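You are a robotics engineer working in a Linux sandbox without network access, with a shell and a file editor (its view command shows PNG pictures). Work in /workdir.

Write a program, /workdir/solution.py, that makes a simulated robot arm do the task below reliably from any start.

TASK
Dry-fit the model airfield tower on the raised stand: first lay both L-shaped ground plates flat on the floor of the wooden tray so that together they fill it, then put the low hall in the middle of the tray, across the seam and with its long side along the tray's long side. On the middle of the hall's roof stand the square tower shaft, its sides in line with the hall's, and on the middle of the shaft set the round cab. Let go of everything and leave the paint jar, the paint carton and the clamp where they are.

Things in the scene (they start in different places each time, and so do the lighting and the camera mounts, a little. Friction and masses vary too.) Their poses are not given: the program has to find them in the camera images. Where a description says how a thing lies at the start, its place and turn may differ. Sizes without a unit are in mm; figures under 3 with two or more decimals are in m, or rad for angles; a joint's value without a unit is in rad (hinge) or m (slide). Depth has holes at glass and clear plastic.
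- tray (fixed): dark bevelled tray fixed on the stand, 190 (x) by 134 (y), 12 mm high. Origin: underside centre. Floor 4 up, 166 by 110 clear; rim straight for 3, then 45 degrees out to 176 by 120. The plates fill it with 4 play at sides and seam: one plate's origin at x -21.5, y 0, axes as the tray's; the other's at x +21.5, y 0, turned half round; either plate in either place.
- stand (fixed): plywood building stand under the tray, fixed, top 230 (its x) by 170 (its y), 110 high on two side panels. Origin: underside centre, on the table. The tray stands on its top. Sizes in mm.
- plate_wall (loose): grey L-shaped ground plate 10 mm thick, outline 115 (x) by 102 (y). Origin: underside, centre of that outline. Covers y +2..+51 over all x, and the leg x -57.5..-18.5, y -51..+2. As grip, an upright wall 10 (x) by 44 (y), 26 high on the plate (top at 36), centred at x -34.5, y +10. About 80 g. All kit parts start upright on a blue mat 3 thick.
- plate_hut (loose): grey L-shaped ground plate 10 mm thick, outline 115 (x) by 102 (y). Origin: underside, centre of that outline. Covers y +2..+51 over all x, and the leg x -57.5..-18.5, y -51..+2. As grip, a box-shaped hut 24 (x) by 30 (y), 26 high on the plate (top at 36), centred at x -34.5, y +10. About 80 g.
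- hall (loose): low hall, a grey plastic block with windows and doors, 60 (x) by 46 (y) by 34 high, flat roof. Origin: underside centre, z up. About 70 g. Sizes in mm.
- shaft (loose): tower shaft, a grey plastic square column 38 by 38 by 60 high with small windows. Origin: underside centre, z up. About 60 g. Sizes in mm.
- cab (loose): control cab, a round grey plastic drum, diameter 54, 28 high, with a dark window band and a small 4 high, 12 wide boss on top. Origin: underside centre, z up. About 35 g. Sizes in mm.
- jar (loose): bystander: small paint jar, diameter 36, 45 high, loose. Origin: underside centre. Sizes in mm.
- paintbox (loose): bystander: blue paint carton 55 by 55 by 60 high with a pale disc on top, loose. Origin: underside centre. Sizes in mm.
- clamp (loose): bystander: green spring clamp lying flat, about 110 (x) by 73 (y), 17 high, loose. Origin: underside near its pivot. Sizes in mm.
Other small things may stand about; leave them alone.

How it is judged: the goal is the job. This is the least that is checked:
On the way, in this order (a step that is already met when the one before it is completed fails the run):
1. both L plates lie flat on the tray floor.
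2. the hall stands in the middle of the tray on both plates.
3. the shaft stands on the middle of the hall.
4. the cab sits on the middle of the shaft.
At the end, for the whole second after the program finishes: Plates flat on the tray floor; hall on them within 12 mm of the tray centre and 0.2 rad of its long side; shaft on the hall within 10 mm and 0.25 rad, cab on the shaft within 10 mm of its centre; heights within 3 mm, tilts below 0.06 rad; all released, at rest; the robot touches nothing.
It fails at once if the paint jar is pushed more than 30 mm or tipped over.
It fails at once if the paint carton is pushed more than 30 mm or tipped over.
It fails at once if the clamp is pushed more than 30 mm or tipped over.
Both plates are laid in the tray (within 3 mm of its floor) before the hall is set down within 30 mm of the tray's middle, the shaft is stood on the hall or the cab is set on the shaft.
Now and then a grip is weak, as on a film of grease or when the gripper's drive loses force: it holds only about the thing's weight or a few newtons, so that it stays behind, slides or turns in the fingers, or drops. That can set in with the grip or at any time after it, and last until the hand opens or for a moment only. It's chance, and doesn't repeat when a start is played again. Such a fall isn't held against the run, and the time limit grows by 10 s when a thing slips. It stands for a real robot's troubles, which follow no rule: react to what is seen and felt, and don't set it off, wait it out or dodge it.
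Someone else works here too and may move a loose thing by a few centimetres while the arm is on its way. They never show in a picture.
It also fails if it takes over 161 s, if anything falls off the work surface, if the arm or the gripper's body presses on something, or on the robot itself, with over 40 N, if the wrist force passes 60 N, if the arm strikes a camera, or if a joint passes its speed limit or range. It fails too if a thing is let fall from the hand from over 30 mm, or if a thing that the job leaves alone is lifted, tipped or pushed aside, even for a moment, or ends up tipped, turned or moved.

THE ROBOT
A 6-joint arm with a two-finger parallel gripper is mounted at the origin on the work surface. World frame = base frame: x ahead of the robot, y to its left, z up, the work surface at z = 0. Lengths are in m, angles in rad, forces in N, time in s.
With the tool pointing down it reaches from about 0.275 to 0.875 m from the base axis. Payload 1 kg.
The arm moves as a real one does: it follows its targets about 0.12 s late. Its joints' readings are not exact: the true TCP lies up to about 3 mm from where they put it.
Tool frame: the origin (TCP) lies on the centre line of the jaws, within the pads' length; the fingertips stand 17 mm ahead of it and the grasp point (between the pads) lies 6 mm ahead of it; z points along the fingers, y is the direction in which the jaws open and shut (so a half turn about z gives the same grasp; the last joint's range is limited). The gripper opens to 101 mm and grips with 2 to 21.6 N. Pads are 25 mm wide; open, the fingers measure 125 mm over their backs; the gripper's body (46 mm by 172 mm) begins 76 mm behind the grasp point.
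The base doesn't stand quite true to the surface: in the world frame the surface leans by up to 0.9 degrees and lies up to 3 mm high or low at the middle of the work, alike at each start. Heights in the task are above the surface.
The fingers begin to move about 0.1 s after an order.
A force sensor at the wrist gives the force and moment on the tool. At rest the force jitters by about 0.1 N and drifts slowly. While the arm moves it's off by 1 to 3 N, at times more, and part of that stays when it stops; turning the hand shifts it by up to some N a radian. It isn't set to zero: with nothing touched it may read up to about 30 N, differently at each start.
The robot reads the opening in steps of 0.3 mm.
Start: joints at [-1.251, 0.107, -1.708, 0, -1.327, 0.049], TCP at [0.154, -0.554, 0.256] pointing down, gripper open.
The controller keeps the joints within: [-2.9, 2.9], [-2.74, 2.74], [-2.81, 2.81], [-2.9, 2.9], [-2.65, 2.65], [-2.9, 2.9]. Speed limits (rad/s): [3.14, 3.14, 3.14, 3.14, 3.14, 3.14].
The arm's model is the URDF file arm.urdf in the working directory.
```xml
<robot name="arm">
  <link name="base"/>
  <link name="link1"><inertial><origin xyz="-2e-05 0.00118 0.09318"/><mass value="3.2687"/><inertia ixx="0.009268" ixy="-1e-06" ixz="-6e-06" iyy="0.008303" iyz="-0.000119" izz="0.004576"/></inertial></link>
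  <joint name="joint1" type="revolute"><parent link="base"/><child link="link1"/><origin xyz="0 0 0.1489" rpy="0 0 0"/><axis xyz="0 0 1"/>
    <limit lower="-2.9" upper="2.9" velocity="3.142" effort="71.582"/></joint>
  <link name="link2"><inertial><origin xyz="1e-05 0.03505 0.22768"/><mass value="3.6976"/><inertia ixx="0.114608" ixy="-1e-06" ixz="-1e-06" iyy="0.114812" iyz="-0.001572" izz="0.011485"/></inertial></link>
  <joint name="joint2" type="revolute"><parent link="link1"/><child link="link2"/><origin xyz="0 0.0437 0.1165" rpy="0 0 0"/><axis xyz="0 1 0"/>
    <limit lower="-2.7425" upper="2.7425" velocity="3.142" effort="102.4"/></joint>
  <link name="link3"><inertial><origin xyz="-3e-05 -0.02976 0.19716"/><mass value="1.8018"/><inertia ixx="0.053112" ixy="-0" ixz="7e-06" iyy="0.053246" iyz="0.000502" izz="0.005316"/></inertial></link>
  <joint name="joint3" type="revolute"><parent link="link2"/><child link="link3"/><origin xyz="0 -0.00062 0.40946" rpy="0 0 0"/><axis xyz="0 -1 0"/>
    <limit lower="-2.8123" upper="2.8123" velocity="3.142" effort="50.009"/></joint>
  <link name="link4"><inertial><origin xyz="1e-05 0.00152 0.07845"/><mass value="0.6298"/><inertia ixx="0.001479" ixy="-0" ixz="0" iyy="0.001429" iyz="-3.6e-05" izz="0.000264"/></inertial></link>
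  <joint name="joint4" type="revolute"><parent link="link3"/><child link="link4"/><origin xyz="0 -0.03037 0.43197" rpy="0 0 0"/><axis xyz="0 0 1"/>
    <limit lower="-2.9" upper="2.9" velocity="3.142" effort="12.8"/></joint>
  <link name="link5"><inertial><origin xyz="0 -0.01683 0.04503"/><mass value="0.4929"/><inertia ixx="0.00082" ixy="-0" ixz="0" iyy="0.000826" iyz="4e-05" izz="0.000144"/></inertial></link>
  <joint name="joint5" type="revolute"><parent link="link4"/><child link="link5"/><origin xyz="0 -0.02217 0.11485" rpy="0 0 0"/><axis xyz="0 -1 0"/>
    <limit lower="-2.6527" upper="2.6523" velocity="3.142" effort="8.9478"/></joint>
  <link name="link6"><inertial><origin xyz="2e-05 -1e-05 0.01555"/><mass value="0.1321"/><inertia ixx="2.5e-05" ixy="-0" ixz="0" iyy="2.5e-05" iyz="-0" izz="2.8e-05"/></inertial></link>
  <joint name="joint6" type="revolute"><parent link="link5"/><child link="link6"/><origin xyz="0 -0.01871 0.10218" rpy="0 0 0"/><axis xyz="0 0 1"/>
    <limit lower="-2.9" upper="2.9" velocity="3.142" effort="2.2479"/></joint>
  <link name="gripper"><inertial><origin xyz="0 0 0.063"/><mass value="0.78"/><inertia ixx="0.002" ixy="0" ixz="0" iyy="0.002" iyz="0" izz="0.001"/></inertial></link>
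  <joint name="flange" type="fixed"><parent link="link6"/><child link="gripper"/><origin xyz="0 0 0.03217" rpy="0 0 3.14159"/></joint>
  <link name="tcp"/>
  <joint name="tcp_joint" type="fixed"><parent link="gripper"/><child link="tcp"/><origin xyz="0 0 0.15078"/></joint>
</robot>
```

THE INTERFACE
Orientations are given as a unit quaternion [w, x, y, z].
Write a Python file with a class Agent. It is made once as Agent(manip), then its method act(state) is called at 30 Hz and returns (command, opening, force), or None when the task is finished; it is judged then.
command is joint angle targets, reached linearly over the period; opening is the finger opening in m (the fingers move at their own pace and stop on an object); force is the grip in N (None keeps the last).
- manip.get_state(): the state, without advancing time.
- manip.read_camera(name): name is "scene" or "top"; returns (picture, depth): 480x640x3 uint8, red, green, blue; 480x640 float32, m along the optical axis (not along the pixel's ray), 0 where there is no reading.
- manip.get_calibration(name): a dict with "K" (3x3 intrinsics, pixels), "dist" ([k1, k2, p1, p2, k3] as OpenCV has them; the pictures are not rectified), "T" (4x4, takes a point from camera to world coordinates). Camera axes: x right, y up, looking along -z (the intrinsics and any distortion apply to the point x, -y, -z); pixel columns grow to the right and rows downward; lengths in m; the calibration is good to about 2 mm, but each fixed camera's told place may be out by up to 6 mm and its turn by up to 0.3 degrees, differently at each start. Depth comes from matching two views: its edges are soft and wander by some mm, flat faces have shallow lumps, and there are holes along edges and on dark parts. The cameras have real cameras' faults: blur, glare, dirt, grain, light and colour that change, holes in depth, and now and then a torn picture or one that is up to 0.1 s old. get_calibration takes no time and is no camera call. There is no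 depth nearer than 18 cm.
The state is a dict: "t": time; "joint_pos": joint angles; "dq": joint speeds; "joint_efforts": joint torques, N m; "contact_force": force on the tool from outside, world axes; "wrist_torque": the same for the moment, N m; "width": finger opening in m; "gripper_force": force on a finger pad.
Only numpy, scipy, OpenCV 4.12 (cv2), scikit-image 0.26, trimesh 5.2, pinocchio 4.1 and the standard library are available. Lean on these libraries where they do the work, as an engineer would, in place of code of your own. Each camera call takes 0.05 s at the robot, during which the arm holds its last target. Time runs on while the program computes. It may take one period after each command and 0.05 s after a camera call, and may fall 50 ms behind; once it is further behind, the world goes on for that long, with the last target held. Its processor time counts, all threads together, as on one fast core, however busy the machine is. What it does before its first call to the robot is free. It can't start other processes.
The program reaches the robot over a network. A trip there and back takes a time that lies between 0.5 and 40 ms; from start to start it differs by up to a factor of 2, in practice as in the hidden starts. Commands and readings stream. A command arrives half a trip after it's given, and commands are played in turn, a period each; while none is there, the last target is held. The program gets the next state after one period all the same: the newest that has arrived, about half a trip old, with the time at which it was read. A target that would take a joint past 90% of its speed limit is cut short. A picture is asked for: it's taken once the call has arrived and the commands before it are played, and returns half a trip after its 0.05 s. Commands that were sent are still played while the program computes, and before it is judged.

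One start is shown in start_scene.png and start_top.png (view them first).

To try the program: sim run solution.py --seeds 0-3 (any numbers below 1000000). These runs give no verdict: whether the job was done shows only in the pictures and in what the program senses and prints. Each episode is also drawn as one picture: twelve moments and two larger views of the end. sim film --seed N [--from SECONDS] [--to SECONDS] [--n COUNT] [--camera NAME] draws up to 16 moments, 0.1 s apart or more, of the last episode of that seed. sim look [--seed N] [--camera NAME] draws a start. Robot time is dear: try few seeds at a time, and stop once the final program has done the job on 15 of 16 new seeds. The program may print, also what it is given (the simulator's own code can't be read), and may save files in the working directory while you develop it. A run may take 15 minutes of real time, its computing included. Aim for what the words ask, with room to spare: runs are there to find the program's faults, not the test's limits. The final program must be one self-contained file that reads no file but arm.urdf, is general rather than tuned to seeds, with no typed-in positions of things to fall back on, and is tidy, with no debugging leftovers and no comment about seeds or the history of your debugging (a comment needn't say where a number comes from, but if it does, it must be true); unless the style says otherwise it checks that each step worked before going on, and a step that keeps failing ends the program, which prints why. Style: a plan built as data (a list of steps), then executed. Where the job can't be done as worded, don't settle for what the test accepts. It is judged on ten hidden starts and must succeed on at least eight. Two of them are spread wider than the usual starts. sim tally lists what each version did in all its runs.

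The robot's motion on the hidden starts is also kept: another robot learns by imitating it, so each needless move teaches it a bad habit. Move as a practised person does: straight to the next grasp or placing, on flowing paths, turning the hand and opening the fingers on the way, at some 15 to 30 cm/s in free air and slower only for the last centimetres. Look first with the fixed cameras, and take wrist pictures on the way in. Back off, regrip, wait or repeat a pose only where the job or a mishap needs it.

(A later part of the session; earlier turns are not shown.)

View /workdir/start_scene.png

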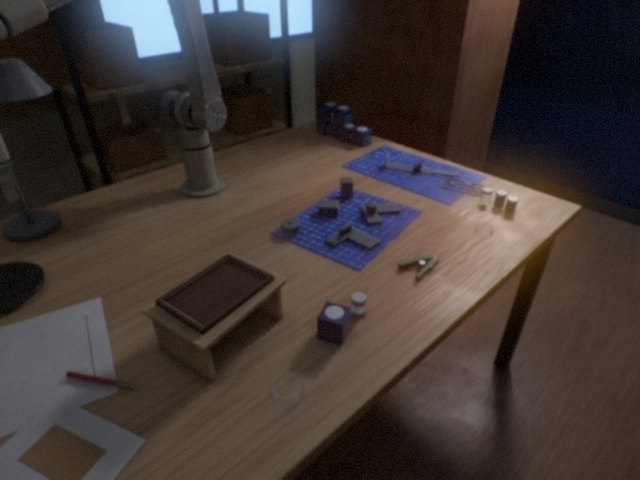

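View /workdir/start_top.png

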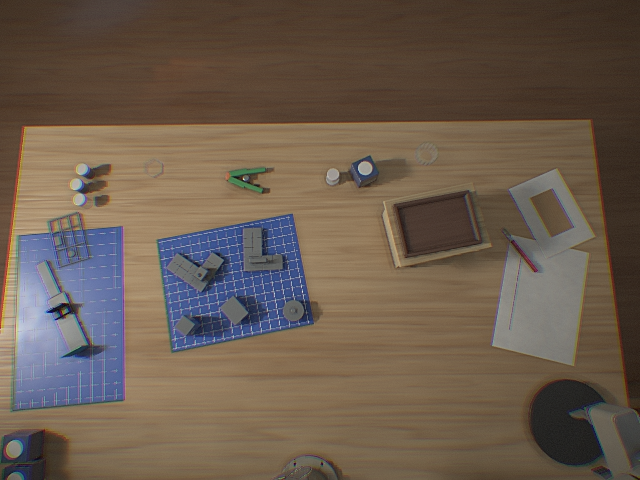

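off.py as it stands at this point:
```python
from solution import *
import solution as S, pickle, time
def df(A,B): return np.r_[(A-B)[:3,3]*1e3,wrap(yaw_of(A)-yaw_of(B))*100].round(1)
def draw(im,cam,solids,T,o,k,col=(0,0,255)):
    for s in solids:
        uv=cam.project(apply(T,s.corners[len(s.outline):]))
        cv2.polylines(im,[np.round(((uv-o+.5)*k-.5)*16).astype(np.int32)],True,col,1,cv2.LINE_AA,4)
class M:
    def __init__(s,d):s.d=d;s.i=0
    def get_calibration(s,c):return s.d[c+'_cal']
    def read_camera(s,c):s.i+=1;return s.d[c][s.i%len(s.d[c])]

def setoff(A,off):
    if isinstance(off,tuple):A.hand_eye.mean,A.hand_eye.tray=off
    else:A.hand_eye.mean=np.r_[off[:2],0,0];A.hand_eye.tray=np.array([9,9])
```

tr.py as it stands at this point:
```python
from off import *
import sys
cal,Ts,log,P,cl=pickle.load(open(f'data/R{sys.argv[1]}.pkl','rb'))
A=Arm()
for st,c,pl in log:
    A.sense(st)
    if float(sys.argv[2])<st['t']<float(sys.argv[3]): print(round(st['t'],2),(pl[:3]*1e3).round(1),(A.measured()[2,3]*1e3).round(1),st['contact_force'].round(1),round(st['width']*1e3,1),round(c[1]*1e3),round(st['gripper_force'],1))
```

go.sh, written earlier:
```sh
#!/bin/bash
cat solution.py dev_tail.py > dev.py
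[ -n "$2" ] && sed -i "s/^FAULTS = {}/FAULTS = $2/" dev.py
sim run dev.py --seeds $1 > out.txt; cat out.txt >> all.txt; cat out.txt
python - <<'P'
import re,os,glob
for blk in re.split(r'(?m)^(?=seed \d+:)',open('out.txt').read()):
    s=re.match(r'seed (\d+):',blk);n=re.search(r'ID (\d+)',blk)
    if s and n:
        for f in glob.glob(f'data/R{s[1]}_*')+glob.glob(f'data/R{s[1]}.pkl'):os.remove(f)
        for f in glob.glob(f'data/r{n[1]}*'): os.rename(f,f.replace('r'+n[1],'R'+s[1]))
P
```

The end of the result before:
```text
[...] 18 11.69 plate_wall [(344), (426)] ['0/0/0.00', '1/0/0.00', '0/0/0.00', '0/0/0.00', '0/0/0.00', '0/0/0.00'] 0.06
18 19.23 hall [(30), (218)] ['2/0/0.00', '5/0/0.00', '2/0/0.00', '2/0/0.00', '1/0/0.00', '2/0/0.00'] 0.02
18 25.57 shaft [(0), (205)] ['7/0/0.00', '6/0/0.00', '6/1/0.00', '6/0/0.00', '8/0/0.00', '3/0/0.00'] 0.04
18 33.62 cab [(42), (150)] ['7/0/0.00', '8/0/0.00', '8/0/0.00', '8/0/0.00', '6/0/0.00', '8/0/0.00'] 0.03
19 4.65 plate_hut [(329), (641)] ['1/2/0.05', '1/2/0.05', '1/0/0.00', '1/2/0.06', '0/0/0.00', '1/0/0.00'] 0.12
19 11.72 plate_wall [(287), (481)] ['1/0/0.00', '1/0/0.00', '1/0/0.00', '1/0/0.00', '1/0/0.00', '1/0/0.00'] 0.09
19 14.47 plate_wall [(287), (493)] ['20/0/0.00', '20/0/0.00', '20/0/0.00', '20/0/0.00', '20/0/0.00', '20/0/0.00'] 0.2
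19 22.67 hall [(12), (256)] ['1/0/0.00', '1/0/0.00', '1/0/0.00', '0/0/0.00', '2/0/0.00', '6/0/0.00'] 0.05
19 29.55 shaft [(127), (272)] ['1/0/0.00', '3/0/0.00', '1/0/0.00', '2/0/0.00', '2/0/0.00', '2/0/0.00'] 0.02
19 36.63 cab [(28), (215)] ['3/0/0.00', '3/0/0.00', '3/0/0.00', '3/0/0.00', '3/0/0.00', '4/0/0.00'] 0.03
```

```bash
cd /workdir; cat > t11.py <<'E'
from off import *
import sys
for seed in sys.argv[1:]:
    sys.argv=['',str(seed)];g={'__name__':'x'};exec(open('show.py').read(),g);L=g['L'];W=g['world'](2)
    for i,(t,fr,st,off,poses) in enumerate(L[:-1]):
        if st['gripper_force']>3:
            n='plate_wall' if st['width']<.015 else 'plate_hut'
            v=g['views'](i+1);W.poses=dict(L[i+1][4]);T=W.poses[n]
            a=fit_depth(v,n,T,W.bodies(n),SHIFT,10);b=fit_depth(v,n,a.pose,W.bodies(n),FREE,10)
            print(seed,n,round(a.score,2),round(b.cost/a.cost,2),round(tilt_of(b.pose),3),round((b.pose-T)[2,3]*1e3,1))
E
python t11.py 0 1 6 16 17 18 19 21 22 | paste - -; ./go.sh 23-28
```

```text
0 plate_wall 0.97 0.99 0.017 -0.7	0 plate_hut 0.95 0.97 0.007 -1.3
1 plate_wall 0.97 0.98 0.011 0.1	1 plate_hut 0.98 1.02 0.027 -0.2
6 plate_hut 0.96 1.0 0.032 -0.5	6 plate_wall 0.96 0.98 0.017 -1.2
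16 plate_hut 0.98 1.0 0.009 0.1	16 plate_wall 0.98 1.0 0.008 0.1
17 plate_wall 0.97 1.01 0.014 0.1	17 plate_hut 0.97 0.97 0.024 -0.5
18 plate_hut 0.97 1.01 0.012 0.5	18 plate_wall 0.97 1.07 0.015 -0.0
19 plate_hut 0.98 1.0 0.024 0.4	19 plate_wall 0.98 0.98 0.009 0.1
21 plate_wall 0.98 1.02 0.013 0.1	21 plate_hut 0.98 1.06 0.008 0.0
22 plate_wall 0.98 1.0 0.011 -0.4	22 plate_hut 0.99 0.99 0.013 0.3
seed 23: ran (41.61 s, 0.65 s of it while the program computed)
  peaks (forces smoothed over 0.04 s; joint_speed as a share of its limit): {'wrist_N': 4.61, 'joint_speed': 0.42}
  printed:
      survey offset [-1.8, -0.9] cpu 0.7 tray [660.9, 240.0]
      7.89 aim plate_hut corr [-1.2, 3.0] he [-1.8, -0.9, 0.0, 0.0]
      9.01 carry plate_hut -> None dz -0.7 f [-0.5, -0.1, 4.0] slipped False turn 0.51 w 24 op 52 lean 0.00
      11.84 upd plate_hut dist ok=True d=[-0.3, 1.2, 0.0] yaw -0.007 tilt 0.000 cpu 0.06
      15.56 aim plate_wall corr [-4.1, 2.3] he [-1.6, -1.6, 1.3, -1.7]
      16.68 carry plate_wall -> None dz -0.4 f [-1.0, -0.1, 4.7] slipped False turn -1.34 w 10 op 38 lean -0.00
      18.94 upd plate_wall dist ok=True d=[0.7, -1.3, 0.0] yaw -0.007 tilt 0.000 cpu 0.04
      23.26 carry hall -> None dz -0.5 f [-0.6, -0.3, 4.0] slipped False turn 0.91 w 46 op 74 lean -0.00
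      26.19 upd hall dist ok=True d=[-0.3, -0.4, -0.0] yaw 0.002 tilt 0.000 cpu 0.02
      30.71 carry shaft -> None dz -0.7 f [-0.5, 0.4, 3.8] slipped False turn 0.55 w 38 op 66 lean -0.00
      34.08 upd shaft dist ok=True d=[0.9, 0.6, -0.0] yaw 0.019 tilt 0.000 cpu 0.02
      39.12 carry cab -> None dz -0.8 f [-0.4, 0.2, 3.9] slipped False turn -0.17 w 54 op 82 lean -0.00
      40.09 upd cab dist ok=True d=[-1.0, 0.4, 0.0] yaw -0.936 tilt 0.000 cpu 0.24
    The tower stands.
    ID 365308
seed 24: ran (42.14 s, 0.48 s of it while the program computed)
  peaks (forces smoothed over 0.04 s; joint_speed as a share of its limit): {'wrist_N': 5.69, 'joint_speed': 0.53}
  printed:
      survey offset [-0.5, 1.4] cpu 0.74 tray [493.3, -238.9]
      8.32 aim plate_wall corr [-2.2, -1.8] he [-0.5, 1.4, 0.0, 0.0]
      9.27 carry plate_wall -> None dz 0.8 f [-1.0, 0.9, 4.4] slipped False turn 1.99 w 10 op 38 lean 0.00
      12.43 upd plate_wall dist ok=True d=[-0.3, -1.1, 0.0] yaw 0.004 tilt 0.000 cpu 0.05
      13.85 carry plate_hut -> weak dz -110.6 f [0.5, -0.2, -0.5] slipped True turn 0.65 w 24 op 52 lean 0.00
    plate_hut: the grip is weak
      15.25 carry plate_hut -> weak dz -110.4 f [0.6, 0.0, -1.1] slipped True turn 0.65 w 24 op 52 lean 0.00
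    plate_hut: the grip is weak
      19.28 aim plate_hut corr [-0.3, -1.3] he [0.3, 2.4, 0.4, 0.4]
      20.27 carry plate_hut -> None dz 0.4 f [-1.0, 0.6, 5.0] slipped False turn 0.65 w 24 op 52 lean 0.00
      22.97 upd plate_hut dist ok=True d=[0.6, 2.5, 0.0] yaw 0.001 tilt 0.000 cpu 0.06
      27.55 carry hall -> None dz 0.6 f [-0.5, 0.2, 4.4] slipped False turn -1.48 w 46 op 74 lean 0.00
      29.55 upd hall dist ok=True d=[-1.4, 0.7, -0.0] yaw 0.003 tilt 0.000 cpu 0.01
      33.27 carry shaft -> None dz 0.4 f [-0.4, 0.4, 3.9] slipped False turn -0.47 w 38 op 66 lean 0.00
      35.7 upd shaft dist ok=True d=[-1.3, 0.6, -0.0] yaw 0.009 tilt 0.000 cpu 0.01
      39.68 carry cab -> None dz 0.4 f [-0.5, 0.6, 3.9] slipped False turn -0.10 w 54 op 82 lean 0.00
      40.65 upd cab dist ok=True d=[-3.4, -3.6, 0.0] yaw 0.131 tilt 0.000 cpu 0.02
    The tower stands.
    ID 364454
seed 25: ran (39.31 s, 0.64 s of it while the program computed)
  peaks (forces smoothed over 0.04 s; joint_speed as a share of its limit): {'wrist_N': 6.03, 'joint_speed': 0.51}
  printed:
      survey offset [-1.6, 2.7] cpu 0.78 tray [443.2, 261.5]
      7.52 aim plate_wall corr [-1.9, 2.3] he [-1.6, 2.7, 0.0, 0.0]
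      8.47 carry plate_wall -> None dz -0.0 f [-0.4, -0.2, 3.2] slipped False turn -1.06 w 10 op 38 lean -0.00
      10.63 upd plate_wall dist ok=True d=[0.6, -0.8, 0.0] yaw 0.001 tilt 0.000 cpu 0.03
      14.65 aim plate_hut corr [-0.6, 0.5] he [-1.1, 1.5, 0.4, -0.4]
      15.67 carry plate_hut -> None dz -0.1 f [-1.0, -0.3, 4.9] slipped False turn -1.37 w 24 op 52 lean -0.00
      18.0 upd plate_hut dist ok=True d=[-0.9, 0.9, 0.0] yaw 0.001 tilt 0.000 cpu 0.03
      21.85 carry hall -> None dz -0.2 f [-0.9, -0.4, 4.9] slipped False turn 0.50 w 46 op 74 lean -0.00
      24.68 upd hall dist ok=True d=[0.2, 2.0, -0.0] yaw 0.005 tilt 0.000 cpu 0.01
      29.14 carry shaft -> None dz -0.4 f [-0.3, 0.1, 4.3] slipped False turn 0.71 w 38 op 66 lean -0.00
      31.61 upd shaft dist ok=True d=[0.7, -0.0, -0.0] yaw -0.019 tilt 0.000 cpu 0.02
      33.02 carry cab -> weak dz -214.7 f [0.4, -0.1, -0.8] slipped True turn -0.02 w 54 op 82 lean -0.00
    cab: the grip is weak
      36.92 carry cab -> None dz -0.3 f [-0.6, -0.3, 4.0] slipped False turn -0.02 w 54 op 82 lean -0.00
      37.89 upd cab dist ok=True d=[-1.0, 1.9, 0.0] yaw 0.274 tilt 0.000 cpu 0.04
    The tower stands.
    ID 350084
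seed 26: ran (41.02 s, 0.53 s of it while the program computed)
  peaks (forces smoothed over 0.04 s; joint_speed as a share of its limit): {'wrist_N': 4.85, 'joint_speed': 0.49}
  printed:
      survey offset [-2.1, -3.1] cpu 0.68 tray [563.5, 279.3]
      7.51 aim plate_hut corr [-3.8, -0.0] he [-2.1, -3.1, 0.0, 0.0]
      8.56 carry plate_hut -> None dz -0.3 f [-0.8, 0.0, 4.4] slipped False turn -0.18 w 24 op 52 lean -0.00
      10.93 upd plate_hut dist ok=True d=[0.3, -1.7, 0.0] yaw 0.005 tilt 0.000 cpu 0.05
      15.08 aim plate_wall corr [2.6, 0.3] he [-2.1, -3.3, 3.1, 0.0]
      16.17 carry plate_wall -> None dz -0.2 f [-0.9, -0.6, 4.7] slipped False turn 1.61 w 10 op 38 lean -0.00
      19.17 upd plate_wall dist ok=True d=[-0.7, 0.6, 0.0] yaw -0.008 tilt 0.000 cpu 0.05
      23.29 carry hall -> None dz -0.4 f [0.5, 0.1, 5.5] slipped False turn 1.28 w 46 op 74 lean -0.00
      26.09 upd hall dist ok=True d=[0.1, 1.8, -0.0] yaw -0.015 tilt 0.000 cpu 0.01
      30.61 carry shaft -> None dz -0.5 f [-0.7, -0.3, 4.3] slipped False turn 0.68 w 38 op 66 lean -0.00
      33.88 upd shaft dist ok=True d=[0.4, 0.2, -0.0] yaw -0.021 tilt 0.000 cpu 0.01
      38.63 carry cab -> None dz -0.7 f [0.4, 0.5, 3.8] slipped False turn 0.19 w 54 op 82 lean -0.00
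      39.6 upd cab dist ok=True d=[-0.8, -0.3, 0.0] yaw -0.008 tilt 0.000 cpu 0.04
    The tower stands.
    ID 379066
seed 27: ran (39.48 s, 0.42 s of it while the program computed)
  peaks (forces smoothed over 0.04 s; joint_speed as a share of its limit): {'wrist_N': 5.64, 'joint_speed': 0.31}
  printed:
      survey offset [0.7, 1.0] cpu 0.86 tray [527.9, -146.5]
      8.82 aim plate_hut corr [-1.2, -0.7] he [0.7, 1.0, 0.0, 0.0]
      9.81 carry plate_hut -> None dz 0.4 f [-0.7, 0.3, 4.4] slipped False turn -1.76 w 24 op 52 lean -0.00
      11.81 upd plate_hut dist ok=True d=[-0.3, 1.9, 0.0] yaw 0.003 tilt 0.000 cpu 0.06
      15.69 aim plate_wall corr [2.6, -1.6] he [1.9, 1.0, 0.7, 0.7]
      16.68 carry plate_wall -> None dz 0.4 f [-0.5, 0.3, 3.9] slipped False turn -0.82 w 10 op 38 lean -0.00
      19.21 upd plate_wall dist ok=True d=[-1.5, -1.5, 0.0] yaw -0.001 tilt 0.000 cpu 0.04
      23.32 carry hall -> None dz 0.4 f [-0.6, 0.3, 4.8] slipped False turn 0.56 w 46 op 74 lean -0.00
      26.23 upd hall dist ok=True d=[-4.0, -5.2, -0.0] yaw -0.010 tilt 0.000 cpu 0.01
      30.88 carry shaft -> None dz 0.6 f [-0.8, 0.4, 4.7] slipped False turn -0.46 w 38 op 66 lean -0.00
      33.15 upd shaft dist ok=True d=[-2.2, -3.4, -0.0] yaw 0.018 tilt 0.000 cpu 0.02
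      37.1 carry cab -> None dz 0.3 f [-0.5, 0.2, 3.5] slipped False turn 0.02 w 54 op 82 lean -0.00
      38.07 upd cab dist ok=True d=[-1.0, -1.4, 0.0] yaw -0.126 tilt 0.000 cpu 0.03
    The tower stands.
    ID 353458
seed 28: ran (39.44 s, 0.52 s of it while the program computed)
  peaks (forces smoothed over 0.04 s; joint_speed as a share of its limit): {'wrist_N': 4.8, 'joint_speed': 0.38}
  printed:
      survey offset [-1.0, -0.9] cpu 0.77 tray [615.9, 241.7]
      7.83 aim plate_hut corr [-4.3, -7.1] he [-1.0, -0.9, 0.0, 0.0]
      8.97 carry plate_hut -> None dz -0.2 f [-0.9, -0.1, 4.6] slipped False turn 1.66 w 24 op 52 lean 0.00
      11.21 upd plate_hut dist ok=True d=[1.1, -1.4, 0.0] yaw 0.012 tilt 0.000 cpu 0.06
      15.26 aim plate_wall corr [2.9, 0.4] he [-0.9, 2.9, 0.2, 2.0]
      16.34 carry plate_wall -> None dz -0.3 f [-0.8, -0.1, 4.8] slipped False turn -0.89 w 10 op 38 lean -0.00
      19.38 upd plate_wall dist ok=True d=[-0.5, 1.2, 0.0] yaw 0.001 tilt 0.000 cpu 0.05
      24.02 carry hall -> None dz -0.5 f [-0.7, -0.2, 3.9] slipped False turn -0.79 w 46 op 74 lean 0.00
      26.56 upd hall dist ok=True d=[-0.4, 0.4, -0.0] yaw 0.006 tilt 0.000 cpu 0.01
      30.77 carry shaft -> None dz -0.5 f [-0.8, -0.0, 3.5] slipped False turn 0.20 w 38 op 66 lean 0.00
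      33.04 upd shaft dist ok=True d=[0.0, 1.3, -0.0] yaw -0.063 tilt 0.000 cpu 0.02
      37.06 carry cab -> None dz -0.4 f [-0.8, 0.1, 3.6] slipped False turn 0.17 w 54 op 82 lean 0.00
      38.02 upd cab dist ok=True d=[3.0, -1.4, 0.0] yaw -0.154 tilt 0.000 cpu 0.03
    The tower stands.
    ID 374242
seed 23 drawn, picture: /workdir/pics/film_34_23.png
seed 24 drawn, picture: /workdir/pics/film_34_24.png
seed 25 drawn, picture: /workdir/pics/film_34_25.png
seed 26 drawn, picture: /workdir/pics/film_34_26.png
seed 27 drawn, picture: /workdir/pics/film_34_27.png
seed 28 drawn, picture: /workdir/pics/film_34_28.png
6 run
```

```bash
cd /workdir; python tr.py 24 13.55 15.6 | awk 'NR%1==0' | cut -c1-90; python tr.py 25 32.7 33.3; python show.py 27 26.2:hall 33.1:hall 33.1:shaft 38:cab
```

View /workdir/a.png

```text
13.58 [645.  254.6  28.5] 28.9 [-1.4 -2.   2.4] 30.8 0 0.0
13.62 [645.  254.6  28.5] 28.7 [-1.9 -2.3  2.6] 26.1 0 0.0
13.65 [645.  254.6  28.5] 28.7 [-1.7 -2.2  2.3] 23.8 0 21.0
13.68 [645.  254.6  28.9] 28.8 [-1.2 -1.9  2.4] 23.8 0 21.0
13.72 [645.  254.6  29.7] 28.7 [-1.3 -2.   2.7] 23.8 0 21.0
13.75 [645.  254.6  31.2] 28.8 [-1.3 -2.1  2.3] 23.8 0 21.0
13.78 [645.  254.6  33.5] 28.8 [-1.3 -1.9  2.7] 23.8 0 21.0
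13.82 [645.  254.4  36.8] 28.8 [-1.1 -2.   2.4] 23.8 0 21.0
13.85 [645.  254.4  36.8] 28.9 [-0.8 -2.2  2.1] 23.8 0 11.8
13.88 [645.  254.4  36.6] 29.4 [-1.1 -2.   1.9] 23.8 0 5.0
13.92 [645.  254.4  36.4] 30.5 [-2.2 -2.1  2. ] 23.8 0 4.0
13.95 [645.  254.4  35.9] 32.4 [-2.1 -2.   2.2] 23.8 0 3.7
13.98 [645.  254.4  35.1] 34.5 [-1.9 -2.5  2.7] 23.8 0 3.7
14.02 [645.  254.4  34.2] 36.3 [-1.3 -2.4  3.1] 23.8 0 3.7
14.05 [645.  254.5  33.2] 37.2 [-1.  -2.   3.3] 23.8 0 3.7
14.08 [645.  254.5  32.1] 37.2 [-1.  -1.8  3.4] 23.8 0 3.7
14.12 [645.  254.5  31. ] 36.5 [-0.8 -1.6  3.1] 23.8 0 3.7
14.15 [645.  254.6  30.1] 35.7 [-1.2 -1.7  3.2] 23.8 0 3.7
14.18 [645.  254.6  29.4] 34.8 [-1.  -1.7  3.1] 23.8 0 3.7
14.22 [645.  254.6  28.9] 33.8 [-1.  -1.8  2.9] 23.8 0 3.7
14.25 [645.  254.6  28.6] 32.8 [-1.2 -1.8  2.8] 24.2 0 3.7
14.28 [645.  254.6  28.5] 31.7 [-1.3 -1.7  2.9] 24.2 0 3.7
14.32 [645.  254.6  28.5] 30.7 [-1.  -1.8  2.7] 24.2 0 3.7
14.35 [645.  254.6  28.5] 29.9 [-0.8 -1.6  2.8] 24.2 0 3.7
14.38 [645.  254.6  28.5] 29.3 [-0.8 -1.7  2.7] 24.2 0 3.7
14.42 [645.  254.6  28.5] 29.0 [-0.8 -1.5  2.8] 24.2 0 3.7
14.45 [645.2 254.6  28.7] 28.9 [-1.1 -1.4  3. ] 24.2 40 3.7
14.48 [645.4 254.6  28.9] 28.9 [-1.1 -1.5  3. ] 24.2 40 3.7
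14.52 [645.4 254.6  28.9] 28.9 [-1.  -1.7  2.9] 24.2 40 3.7
14.55 [645.4 254.6  28.9] 28.9 [-1.  -1.7  3. ] 24.2 40 3.7
14.58 [645.4 254.6  28.9] 28.9 [-1.  -1.6  2.6] 25.2 40 0.0
14.62 [645.4 254.6  28.9] 28.8 [-1.1 -1.8  2.7] 27.8 40 0.0
14.65 [645.2 254.6  28.7] 28.6 [-1.2 -1.7  2.5] 31.8 40 0.0
14.68 [645.  254.6  28.5] 28.5 [-1.4 -1.7  2.5] 35.7 40 0.0
14.72 [645.  254.6  28.5] 28.5 [-1.1 -1.7  2.6] 37.7 40 0.0
14.75 [645.  254.6  28.5] 28.5 [-1.2 -1.7  2.5] 39.1 0 0.0
14.78 [645.  254.6  28.5] 28.6 [-1.1 -1.8  2.7] 39.4 0 0.0
14.82 [645.  254.6  28.5] 28.7 [-1.2 -1.7  2.6] 39.7 0 0.0
14.85 [645.  254.6  28.5] 28.7 [-1.1 -1.7  2.7] 39.7 0 0.0
14.88 [645.  254.6  28.5] 28.6 [-1.1 -1.7  2.6] 39.1 0 0.0
14.92 [645.  254.6  28.5] 28.6 [-1.  -1.6  2.7] 36.1 0 0.0
14.95 [645.  254.6  28.5] 28.5 [-1.2 -1.7  2.6] 32.1 0 0.0
14.98 [645.  254.6  28.5] 28.4 [-1.1 -1.7  2.5] 27.8 0 0.0
15.02 [645.  254.6  28.5] 28.4 [-1.  -1.5  3.2] 23.8 0 21.7
15.05 [645.  254.6  28.9] 28.5 [-0.9 -1.4  2.6] 23.8 0 21.0
15.08 [645.  254.6  29.7] 28.5 [-0.9 -1.7  2.5] 23.8 0 21.0
15.12 [645.  254.6  31.2] 28.4 [-0.9 -1.7  2.7] 23.8 0 21.0
15.15 [645.  254.6  33.5] 28.5 [-1.1 -1.7  2.6] 23.8 0 21.0
15.18 [645.  254.4  36.8] 28.5 [-0.7 -1.6  2.4] 23.8 0 21.0
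15.22 [644.8 253.8  40.9] 28.6 [-0.5 -1.7  2.3] 23.8 0 15.8
15.25 [644.8 253.8  40.9] 29.1 [-0.5 -1.7  1.5] 23.8 0 8.2
15.28 [644.8 253.8  40.8] 30.2 [-1.1 -1.9  1.4] 23.8 0 7.0
15.32 [644.8 253.8  40.5] 32.3 [-1.7 -2.1  1.4] 23.8 0 6.8
15.35 [644.8 253.9  40.1] 35.4 [-2.  -2.5  2.3] 23.8 0 6.7
15.38 [644.8 253.9  39.4] 38.7 [-1.2 -2.5  2.5] 23.8 0 6.7
15.42 [644.9 254.   38.5] 41.2 [-0.6 -1.7  2.9] 23.8 0 6.7
15.45 [644.9 254.   37.4] 42.4 [-0.3 -1.4  3.1] 23.8 0 6.7
15.48 [644.9 254.1  36.2] 42.2 [-0.6 -1.4  3.1] 23.8 0 6.7
15.52 [644.9 254.2  34.9] 41.1 [-0.8 -1.7  3.5] 23.8 0 6.7
15.55 [645.  254.3  33.6] 40.0 [-1.5 -1.9  3.2] 23.8 0 6.7
15.58 [645.  254.4  32.3] 39.1 [-1.3 -1.9  3.2] 23.8 0 6.7
32.73 [ 497.6 -114.7   20. ] 20.3 [ 1.  -5.1  0.3] 69.5 0 0.0
32.76 [ 497.6 -114.7   20. ] 20.2 [ 0.8 -5.3  0.2] 64.9 0 0.0
32.79 [ 497.6 -114.7   20. ] 20.1 [ 0.8 -5.1  0.3] 60.2 0 0.0
32.83 [ 497.6 -114.7   20. ] 20.1 [ 1.  -5.2  0.3] 55.6 0 0.0
32.86 [ 497.6 -114.7   20.1] 20.2 [ 0.9 -5.1  0.1] 53.6 0 21.0
32.89 [ 497.6 -114.7   20.5] 20.2 [ 1.  -5.2  0.2] 53.6 0 21.0
32.92 [ 497.6 -114.7   21.6] 20.1 [ 0.9 -5.1  1.3] 53.6 0 21.0
32.96 [ 497.6 -114.7   23.6] 20.2 [ 1.  -5.1  0.2] 53.6 0 21.0
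32.99 [ 497.5 -114.6   26.4] 20.1 [ 1.1 -5.2 -0. ] 53.6 0 21.0
33.02 [ 497.5 -114.6   26.4] 20.3 [ 1.3 -5.2 -0.5] 53.6 0 11.8
33.06 [ 497.5 -114.6   26.3] 20.7 [ 1.1 -5.4 -0.7] 54.0 0 6.2
33.09 [ 497.5 -114.6   26. ] 21.9 [ 0.7 -5.2 -0.3] 54.0 0 5.3
33.12 [ 497.5 -114.6   25.4] 23.5 [-0.1 -5.2  0.2] 54.0 0 5.1
33.16 [ 497.5 -114.6   24.7] 25.0 [ 0.7 -4.8 -0.1] 54.0 0 5.0
33.19 [ 497.5 -114.6   23.8] 26.1 [ 1.7 -5.   0.5] 54.0 0 5.0
33.23 [ 497.5 -114.6   22.8] 26.4 [ 1.2 -5.   0.6] 54.0 0 5.0
33.26 [ 497.5 -114.6   21.9] 25.9 [ 1.1 -5.2 -0.2] 54.0 0 5.0
33.29 [ 497.5 -114.7   21.1] 25.0 [ 0.3 -5.  -0.4] 54.0 0 5.0
```

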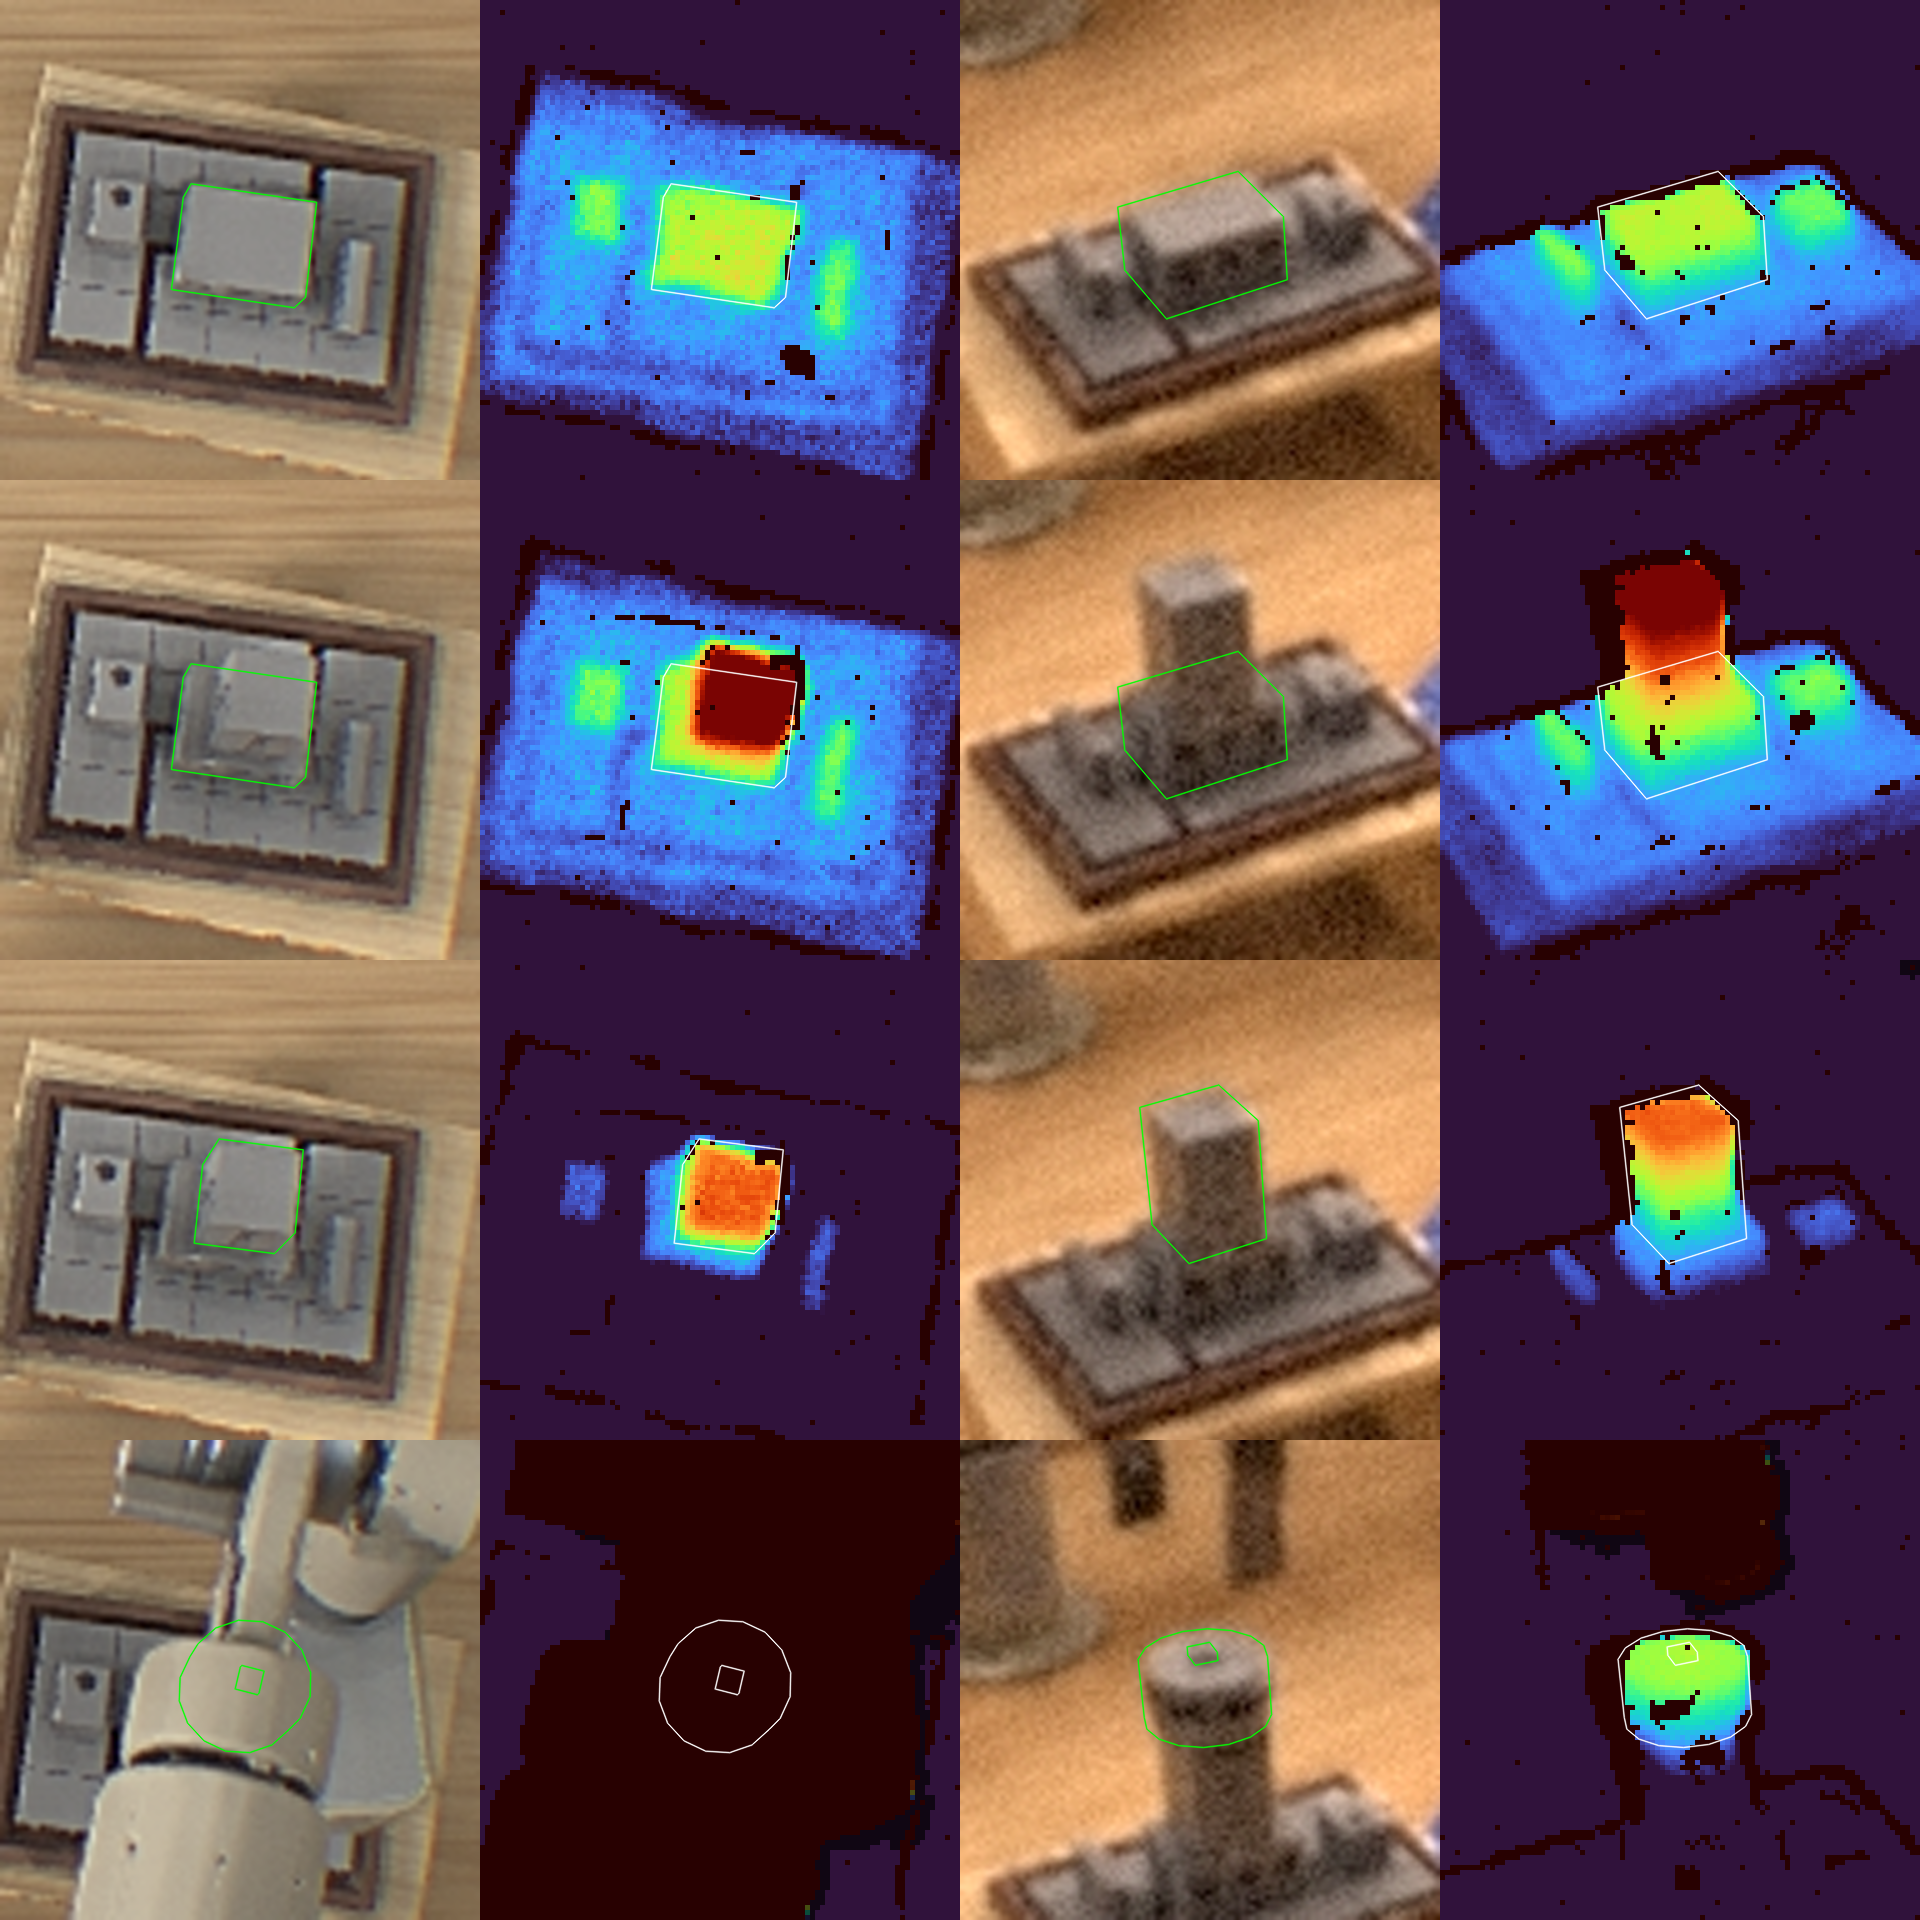

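```bash
cd /workdir; cat > reg.py <<'E'
from off import *
import sys
ALL=[]
for seed in sys.argv[1:]:
    sys.argv=['',str(seed)];g={'__name__':'x'};exec(open('show.py').read(),g);L=g['L'];log=g['log'];A=Arm();W=g['world'](2)
    ev=[];held=False
    for st,c,p in log:
        A.sense(st)
        if not held and st['gripper_force']>15 and c[1]==0: held=True;pick=A.measured();t0=st['t'];w=st['width']
        elif held and c[1]>0:
            held=False;put=A.measured()
            if np.linalg.norm((put-pick)[:2,3])>.1: ev.append((w,pick,put,t0,st['t']))
    rows=[]
    for w,pick,put,t0,t1 in ev:
        n=min(PARTS,key=lambda n:abs(PARTS[n].grips[0].width-w));c=PARTS[n].grips[0].hand[:3,3]
        j=next(i for i,l in enumerate(L) if l[0]>t1);aft=(L[j+1][4] if j+1<len(L) else g['P'])[n];bef=L[j-1][4][n] if n in PLATES else L[2][4][n]
        v=g['views'](j);W.poses=dict(L[j][4]);dd=fit_depth(v[:1],n,aft,W.bodies(n)).pose
        a=(apply(aft,c)-put[:3,3])[:2];b=(apply(bef,c)-pick[:3,3])[:2]
        rows.append((n,a,b,put[:2,0],put[:2,1],pick[:2,0],(dd-aft)[:2,3]))
    H=[];y=[]
    for n,a,b,xp,yp,xk,_ in rows[:4]:
        H+=[np.r_[0,0,yp],np.r_[-xk,xp]];y+=[a@yp,a@xp-b@xk]
    H=np.array(H);y=np.array(y);R=np.array([[1,0,-1,0],[0,1,0,-1]])*.3
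    x=np.linalg.lstsq(np.r_[H,R],np.r_[y,0,0],rcond=None)[0]
    out=''
    for n,a,b,xp,yp,xk,dd in rows:
        r=(a@yp-x[2:]@yp)*yp+(a@xp-b@xk+x[:2]@xk-x[2:]@xp)*xp
        out+=f' {n[-4:]} {(r*1e3).round(1)}';ALL.append((n,np.sign(put[1,3]),*r*1e3,*dd*1e3))
    print(seed,'y%.2f'%put[1,3],(x*1e3).round(1),out)
for n in PARTS:
  for s in(-1,1):
    a=np.array([r[2:] for r in ALL if r[0]==n and r[1]==s]);print(n,s,a.mean(0).round(1),a.std(0).round(1))
E
python reg.py 1 16 18 24 27 6 17 23 25 26 28
```

```text
1 y-0.28 [ 1.   1.7 -1.2  3.1]  wall [ 0.7 -0.4] _hut [ 0.1 -0.4] hall [-0.4 -0.1] haft [-0.6  1.1] cab [-4.9  0.4]
16 y-0.27 [-1.5 -1.2 -3.2 -3.5]  _hut [-0.5  0.3] wall [-0.1 -0.5] hall [-0.  -0.2] haft [0.5 0.2] cab [-2.   1.8]
18 y-0.18 [ 2.1 -1.2  2.1 -2.8]  _hut [-0.1 -0. ] wall [-0.6  0.4] hall [ 0.4 -0.5] haft [ 0.2 -0. ] cab [-1.8  2.1]
24 y-0.24 [-1.4  5.6 -0.9  3.8]  wall [ 0.1 -0.5] _hut [0.3 0.1] hall [ 0.1 -0. ] haft [-0.4  0.3] cab [ 2.8 -3.3]
27 y-0.16 [5.6 5.  6.3 1.6]  _hut [ 0.3 -0. ] wall [-0.9 -0.2] hall [-0.1  0.8] haft [ 0.8 -0.9] cab [-0.2  0.2]
6 y0.29 [-0.6  2.5 -1.6  4.6]  _hut [-0.7 -0. ] wall [0.7 0.1] hall [-0.3 -0.2] haft [0.2 0.3] cab [-0.9 -1.6]
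17 y0.27 [-2.5  4.2 -2.1  3.3]  wall [-0.1 -0.1] _hut [0.2 0.1] hall [ 0.2 -0.1] haft [-0.2 -0. ] cab [-1.  0.]
23 y0.25 [-0.8 -3.9  2.1 -5.1]  _hut [0.8 0. ] wall [0.8 0.1] hall [-0.6 -0.7] haft [-0.8  0.5] cab [-1.6 -1.1]
25 y0.26 [1.3 1.4 0.2 1.1]  wall [ 0.  -0.2] _hut [-0.   0.3] hall [0.5 0.4] haft [-0.6 -0.5] cab [1.  0.6]
26 y0.28 [-5.5 -2.1 -2.1 -3.6]  _hut [1.8 0.7] wall [0.  0.2] hall [-0.9 -1.2] haft [-0.6  0.1] cab [0.1 0.1]
28 y0.24 [-1.4  4.6 -1.9  5.7]  _hut [ 0.8 -0.3] wall [ 0.  -0.1] hall [-0.7 -0.2] haft [-0.2  0.7] cab [-1.2 -3.4]
plate_wall -1 [-0.2 -0.2  0.3  0.5] [0.5 0.4 0.6 1.1]
plate_wall 1 [ 0.2  0.  -0.6 -1.5] [0.3 0.1 0.7 0.9]
plate_hut -1 [ 0.  -0.   0.   0.2] [0.3 0.2 0.8 0.5]
plate_hut 1 [ 0.5  0.1  0.2 -0.1] [0.8 0.3 0.9 0.8]
hall -1 [-0.  -0.  -0.   0.2] [0.3 0.5 0.4 0.8]
hall 1 [-0.3 -0.3 -0.2  0. ] [0.5 0.5 0.6 1.2]
shaft -1 [0.1 0.1 0.4 0.2] [0.5 0.6 1.1 1. ]
shaft 1 [-0.3  0.2 -0.1 -0.1] [0.3 0.4 1.1 1.4]
cab -1 [-1.2  0.2  0.3  0.1] [2.5 1.9 1.  1.6]
cab 1 [-0.6 -0.9 -0.5  0.2] [0.9 1.4 1.6 0.9]
```

```bash
cd /workdir; python - <<'E'
s=open('reg.py').read()
s=s.replace("    H=np.array(H);y=np.array(y);","    H=np.array(H);y=np.array(y);o=L[2][3];D.append((H,y,o[0][:2] if isinstance(o,tuple) else o[:2]));").replace("ALL=[]","ALL=[];D=[]").replace("    print(seed,'y","    (seed,'y")
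s=s[:s.index("for n in PARTS:\n  for s")]+'''
for se,sd,sn in((2.5,2,1.5),(3.2,1.6,.9),(3.2,1.6,.7),(3.2,2,.9),(4,1.5,.9),(3.2,1.2,.9)):
    E=[]
    for H,y,o in D:
        x=np.r_[o,o]*1e3;P=np.kron([[se**2,se**2],[se**2,se**2+sd**2]],np.eye(2));e=[]
        for k in range(4):
            h=H[2*k:2*k+2];r=y[2*k:2*k+2]*1e3-h@x;e.append(np.linalg.norm(r));K=P@h.T@np.linalg.inv(h@P@h.T+sn**2*np.eye(2));x=x+K@r;P=P-K@h@P
        E.append(e)
    print(se,sd,sn,np.mean(E,0).round(1),np.max(E,0).round(1))
'''
open('reg2.py','w').write(s)
E
python reg2.py 1 16 18 24 27 6 17 23 25 26 28
```

```text
2.5 2 1.5 [3.6 2.3 1.8 1.4] [9.6 5.  5.2 3.2]
3.2 1.6 0.9 [3.6 2.  1.6 1.2] [9.6 3.7 3.8 2.9]
3.2 1.6 0.7 [3.6 2.1 1.6 1.2] [9.6 3.7 3.5 2.8]
3.2 2 0.9 [3.6 2.1 1.6 1.2] [9.6 3.8 3.9 2.8]
4 1.5 0.9 [3.6 2.  1.7 1.2] [9.6 3.3 3.4 3. ]
3.2 1.2 0.9 [3.6 1.9 1.7 1.3] [9.6 3.5 3.7 3.1]
```

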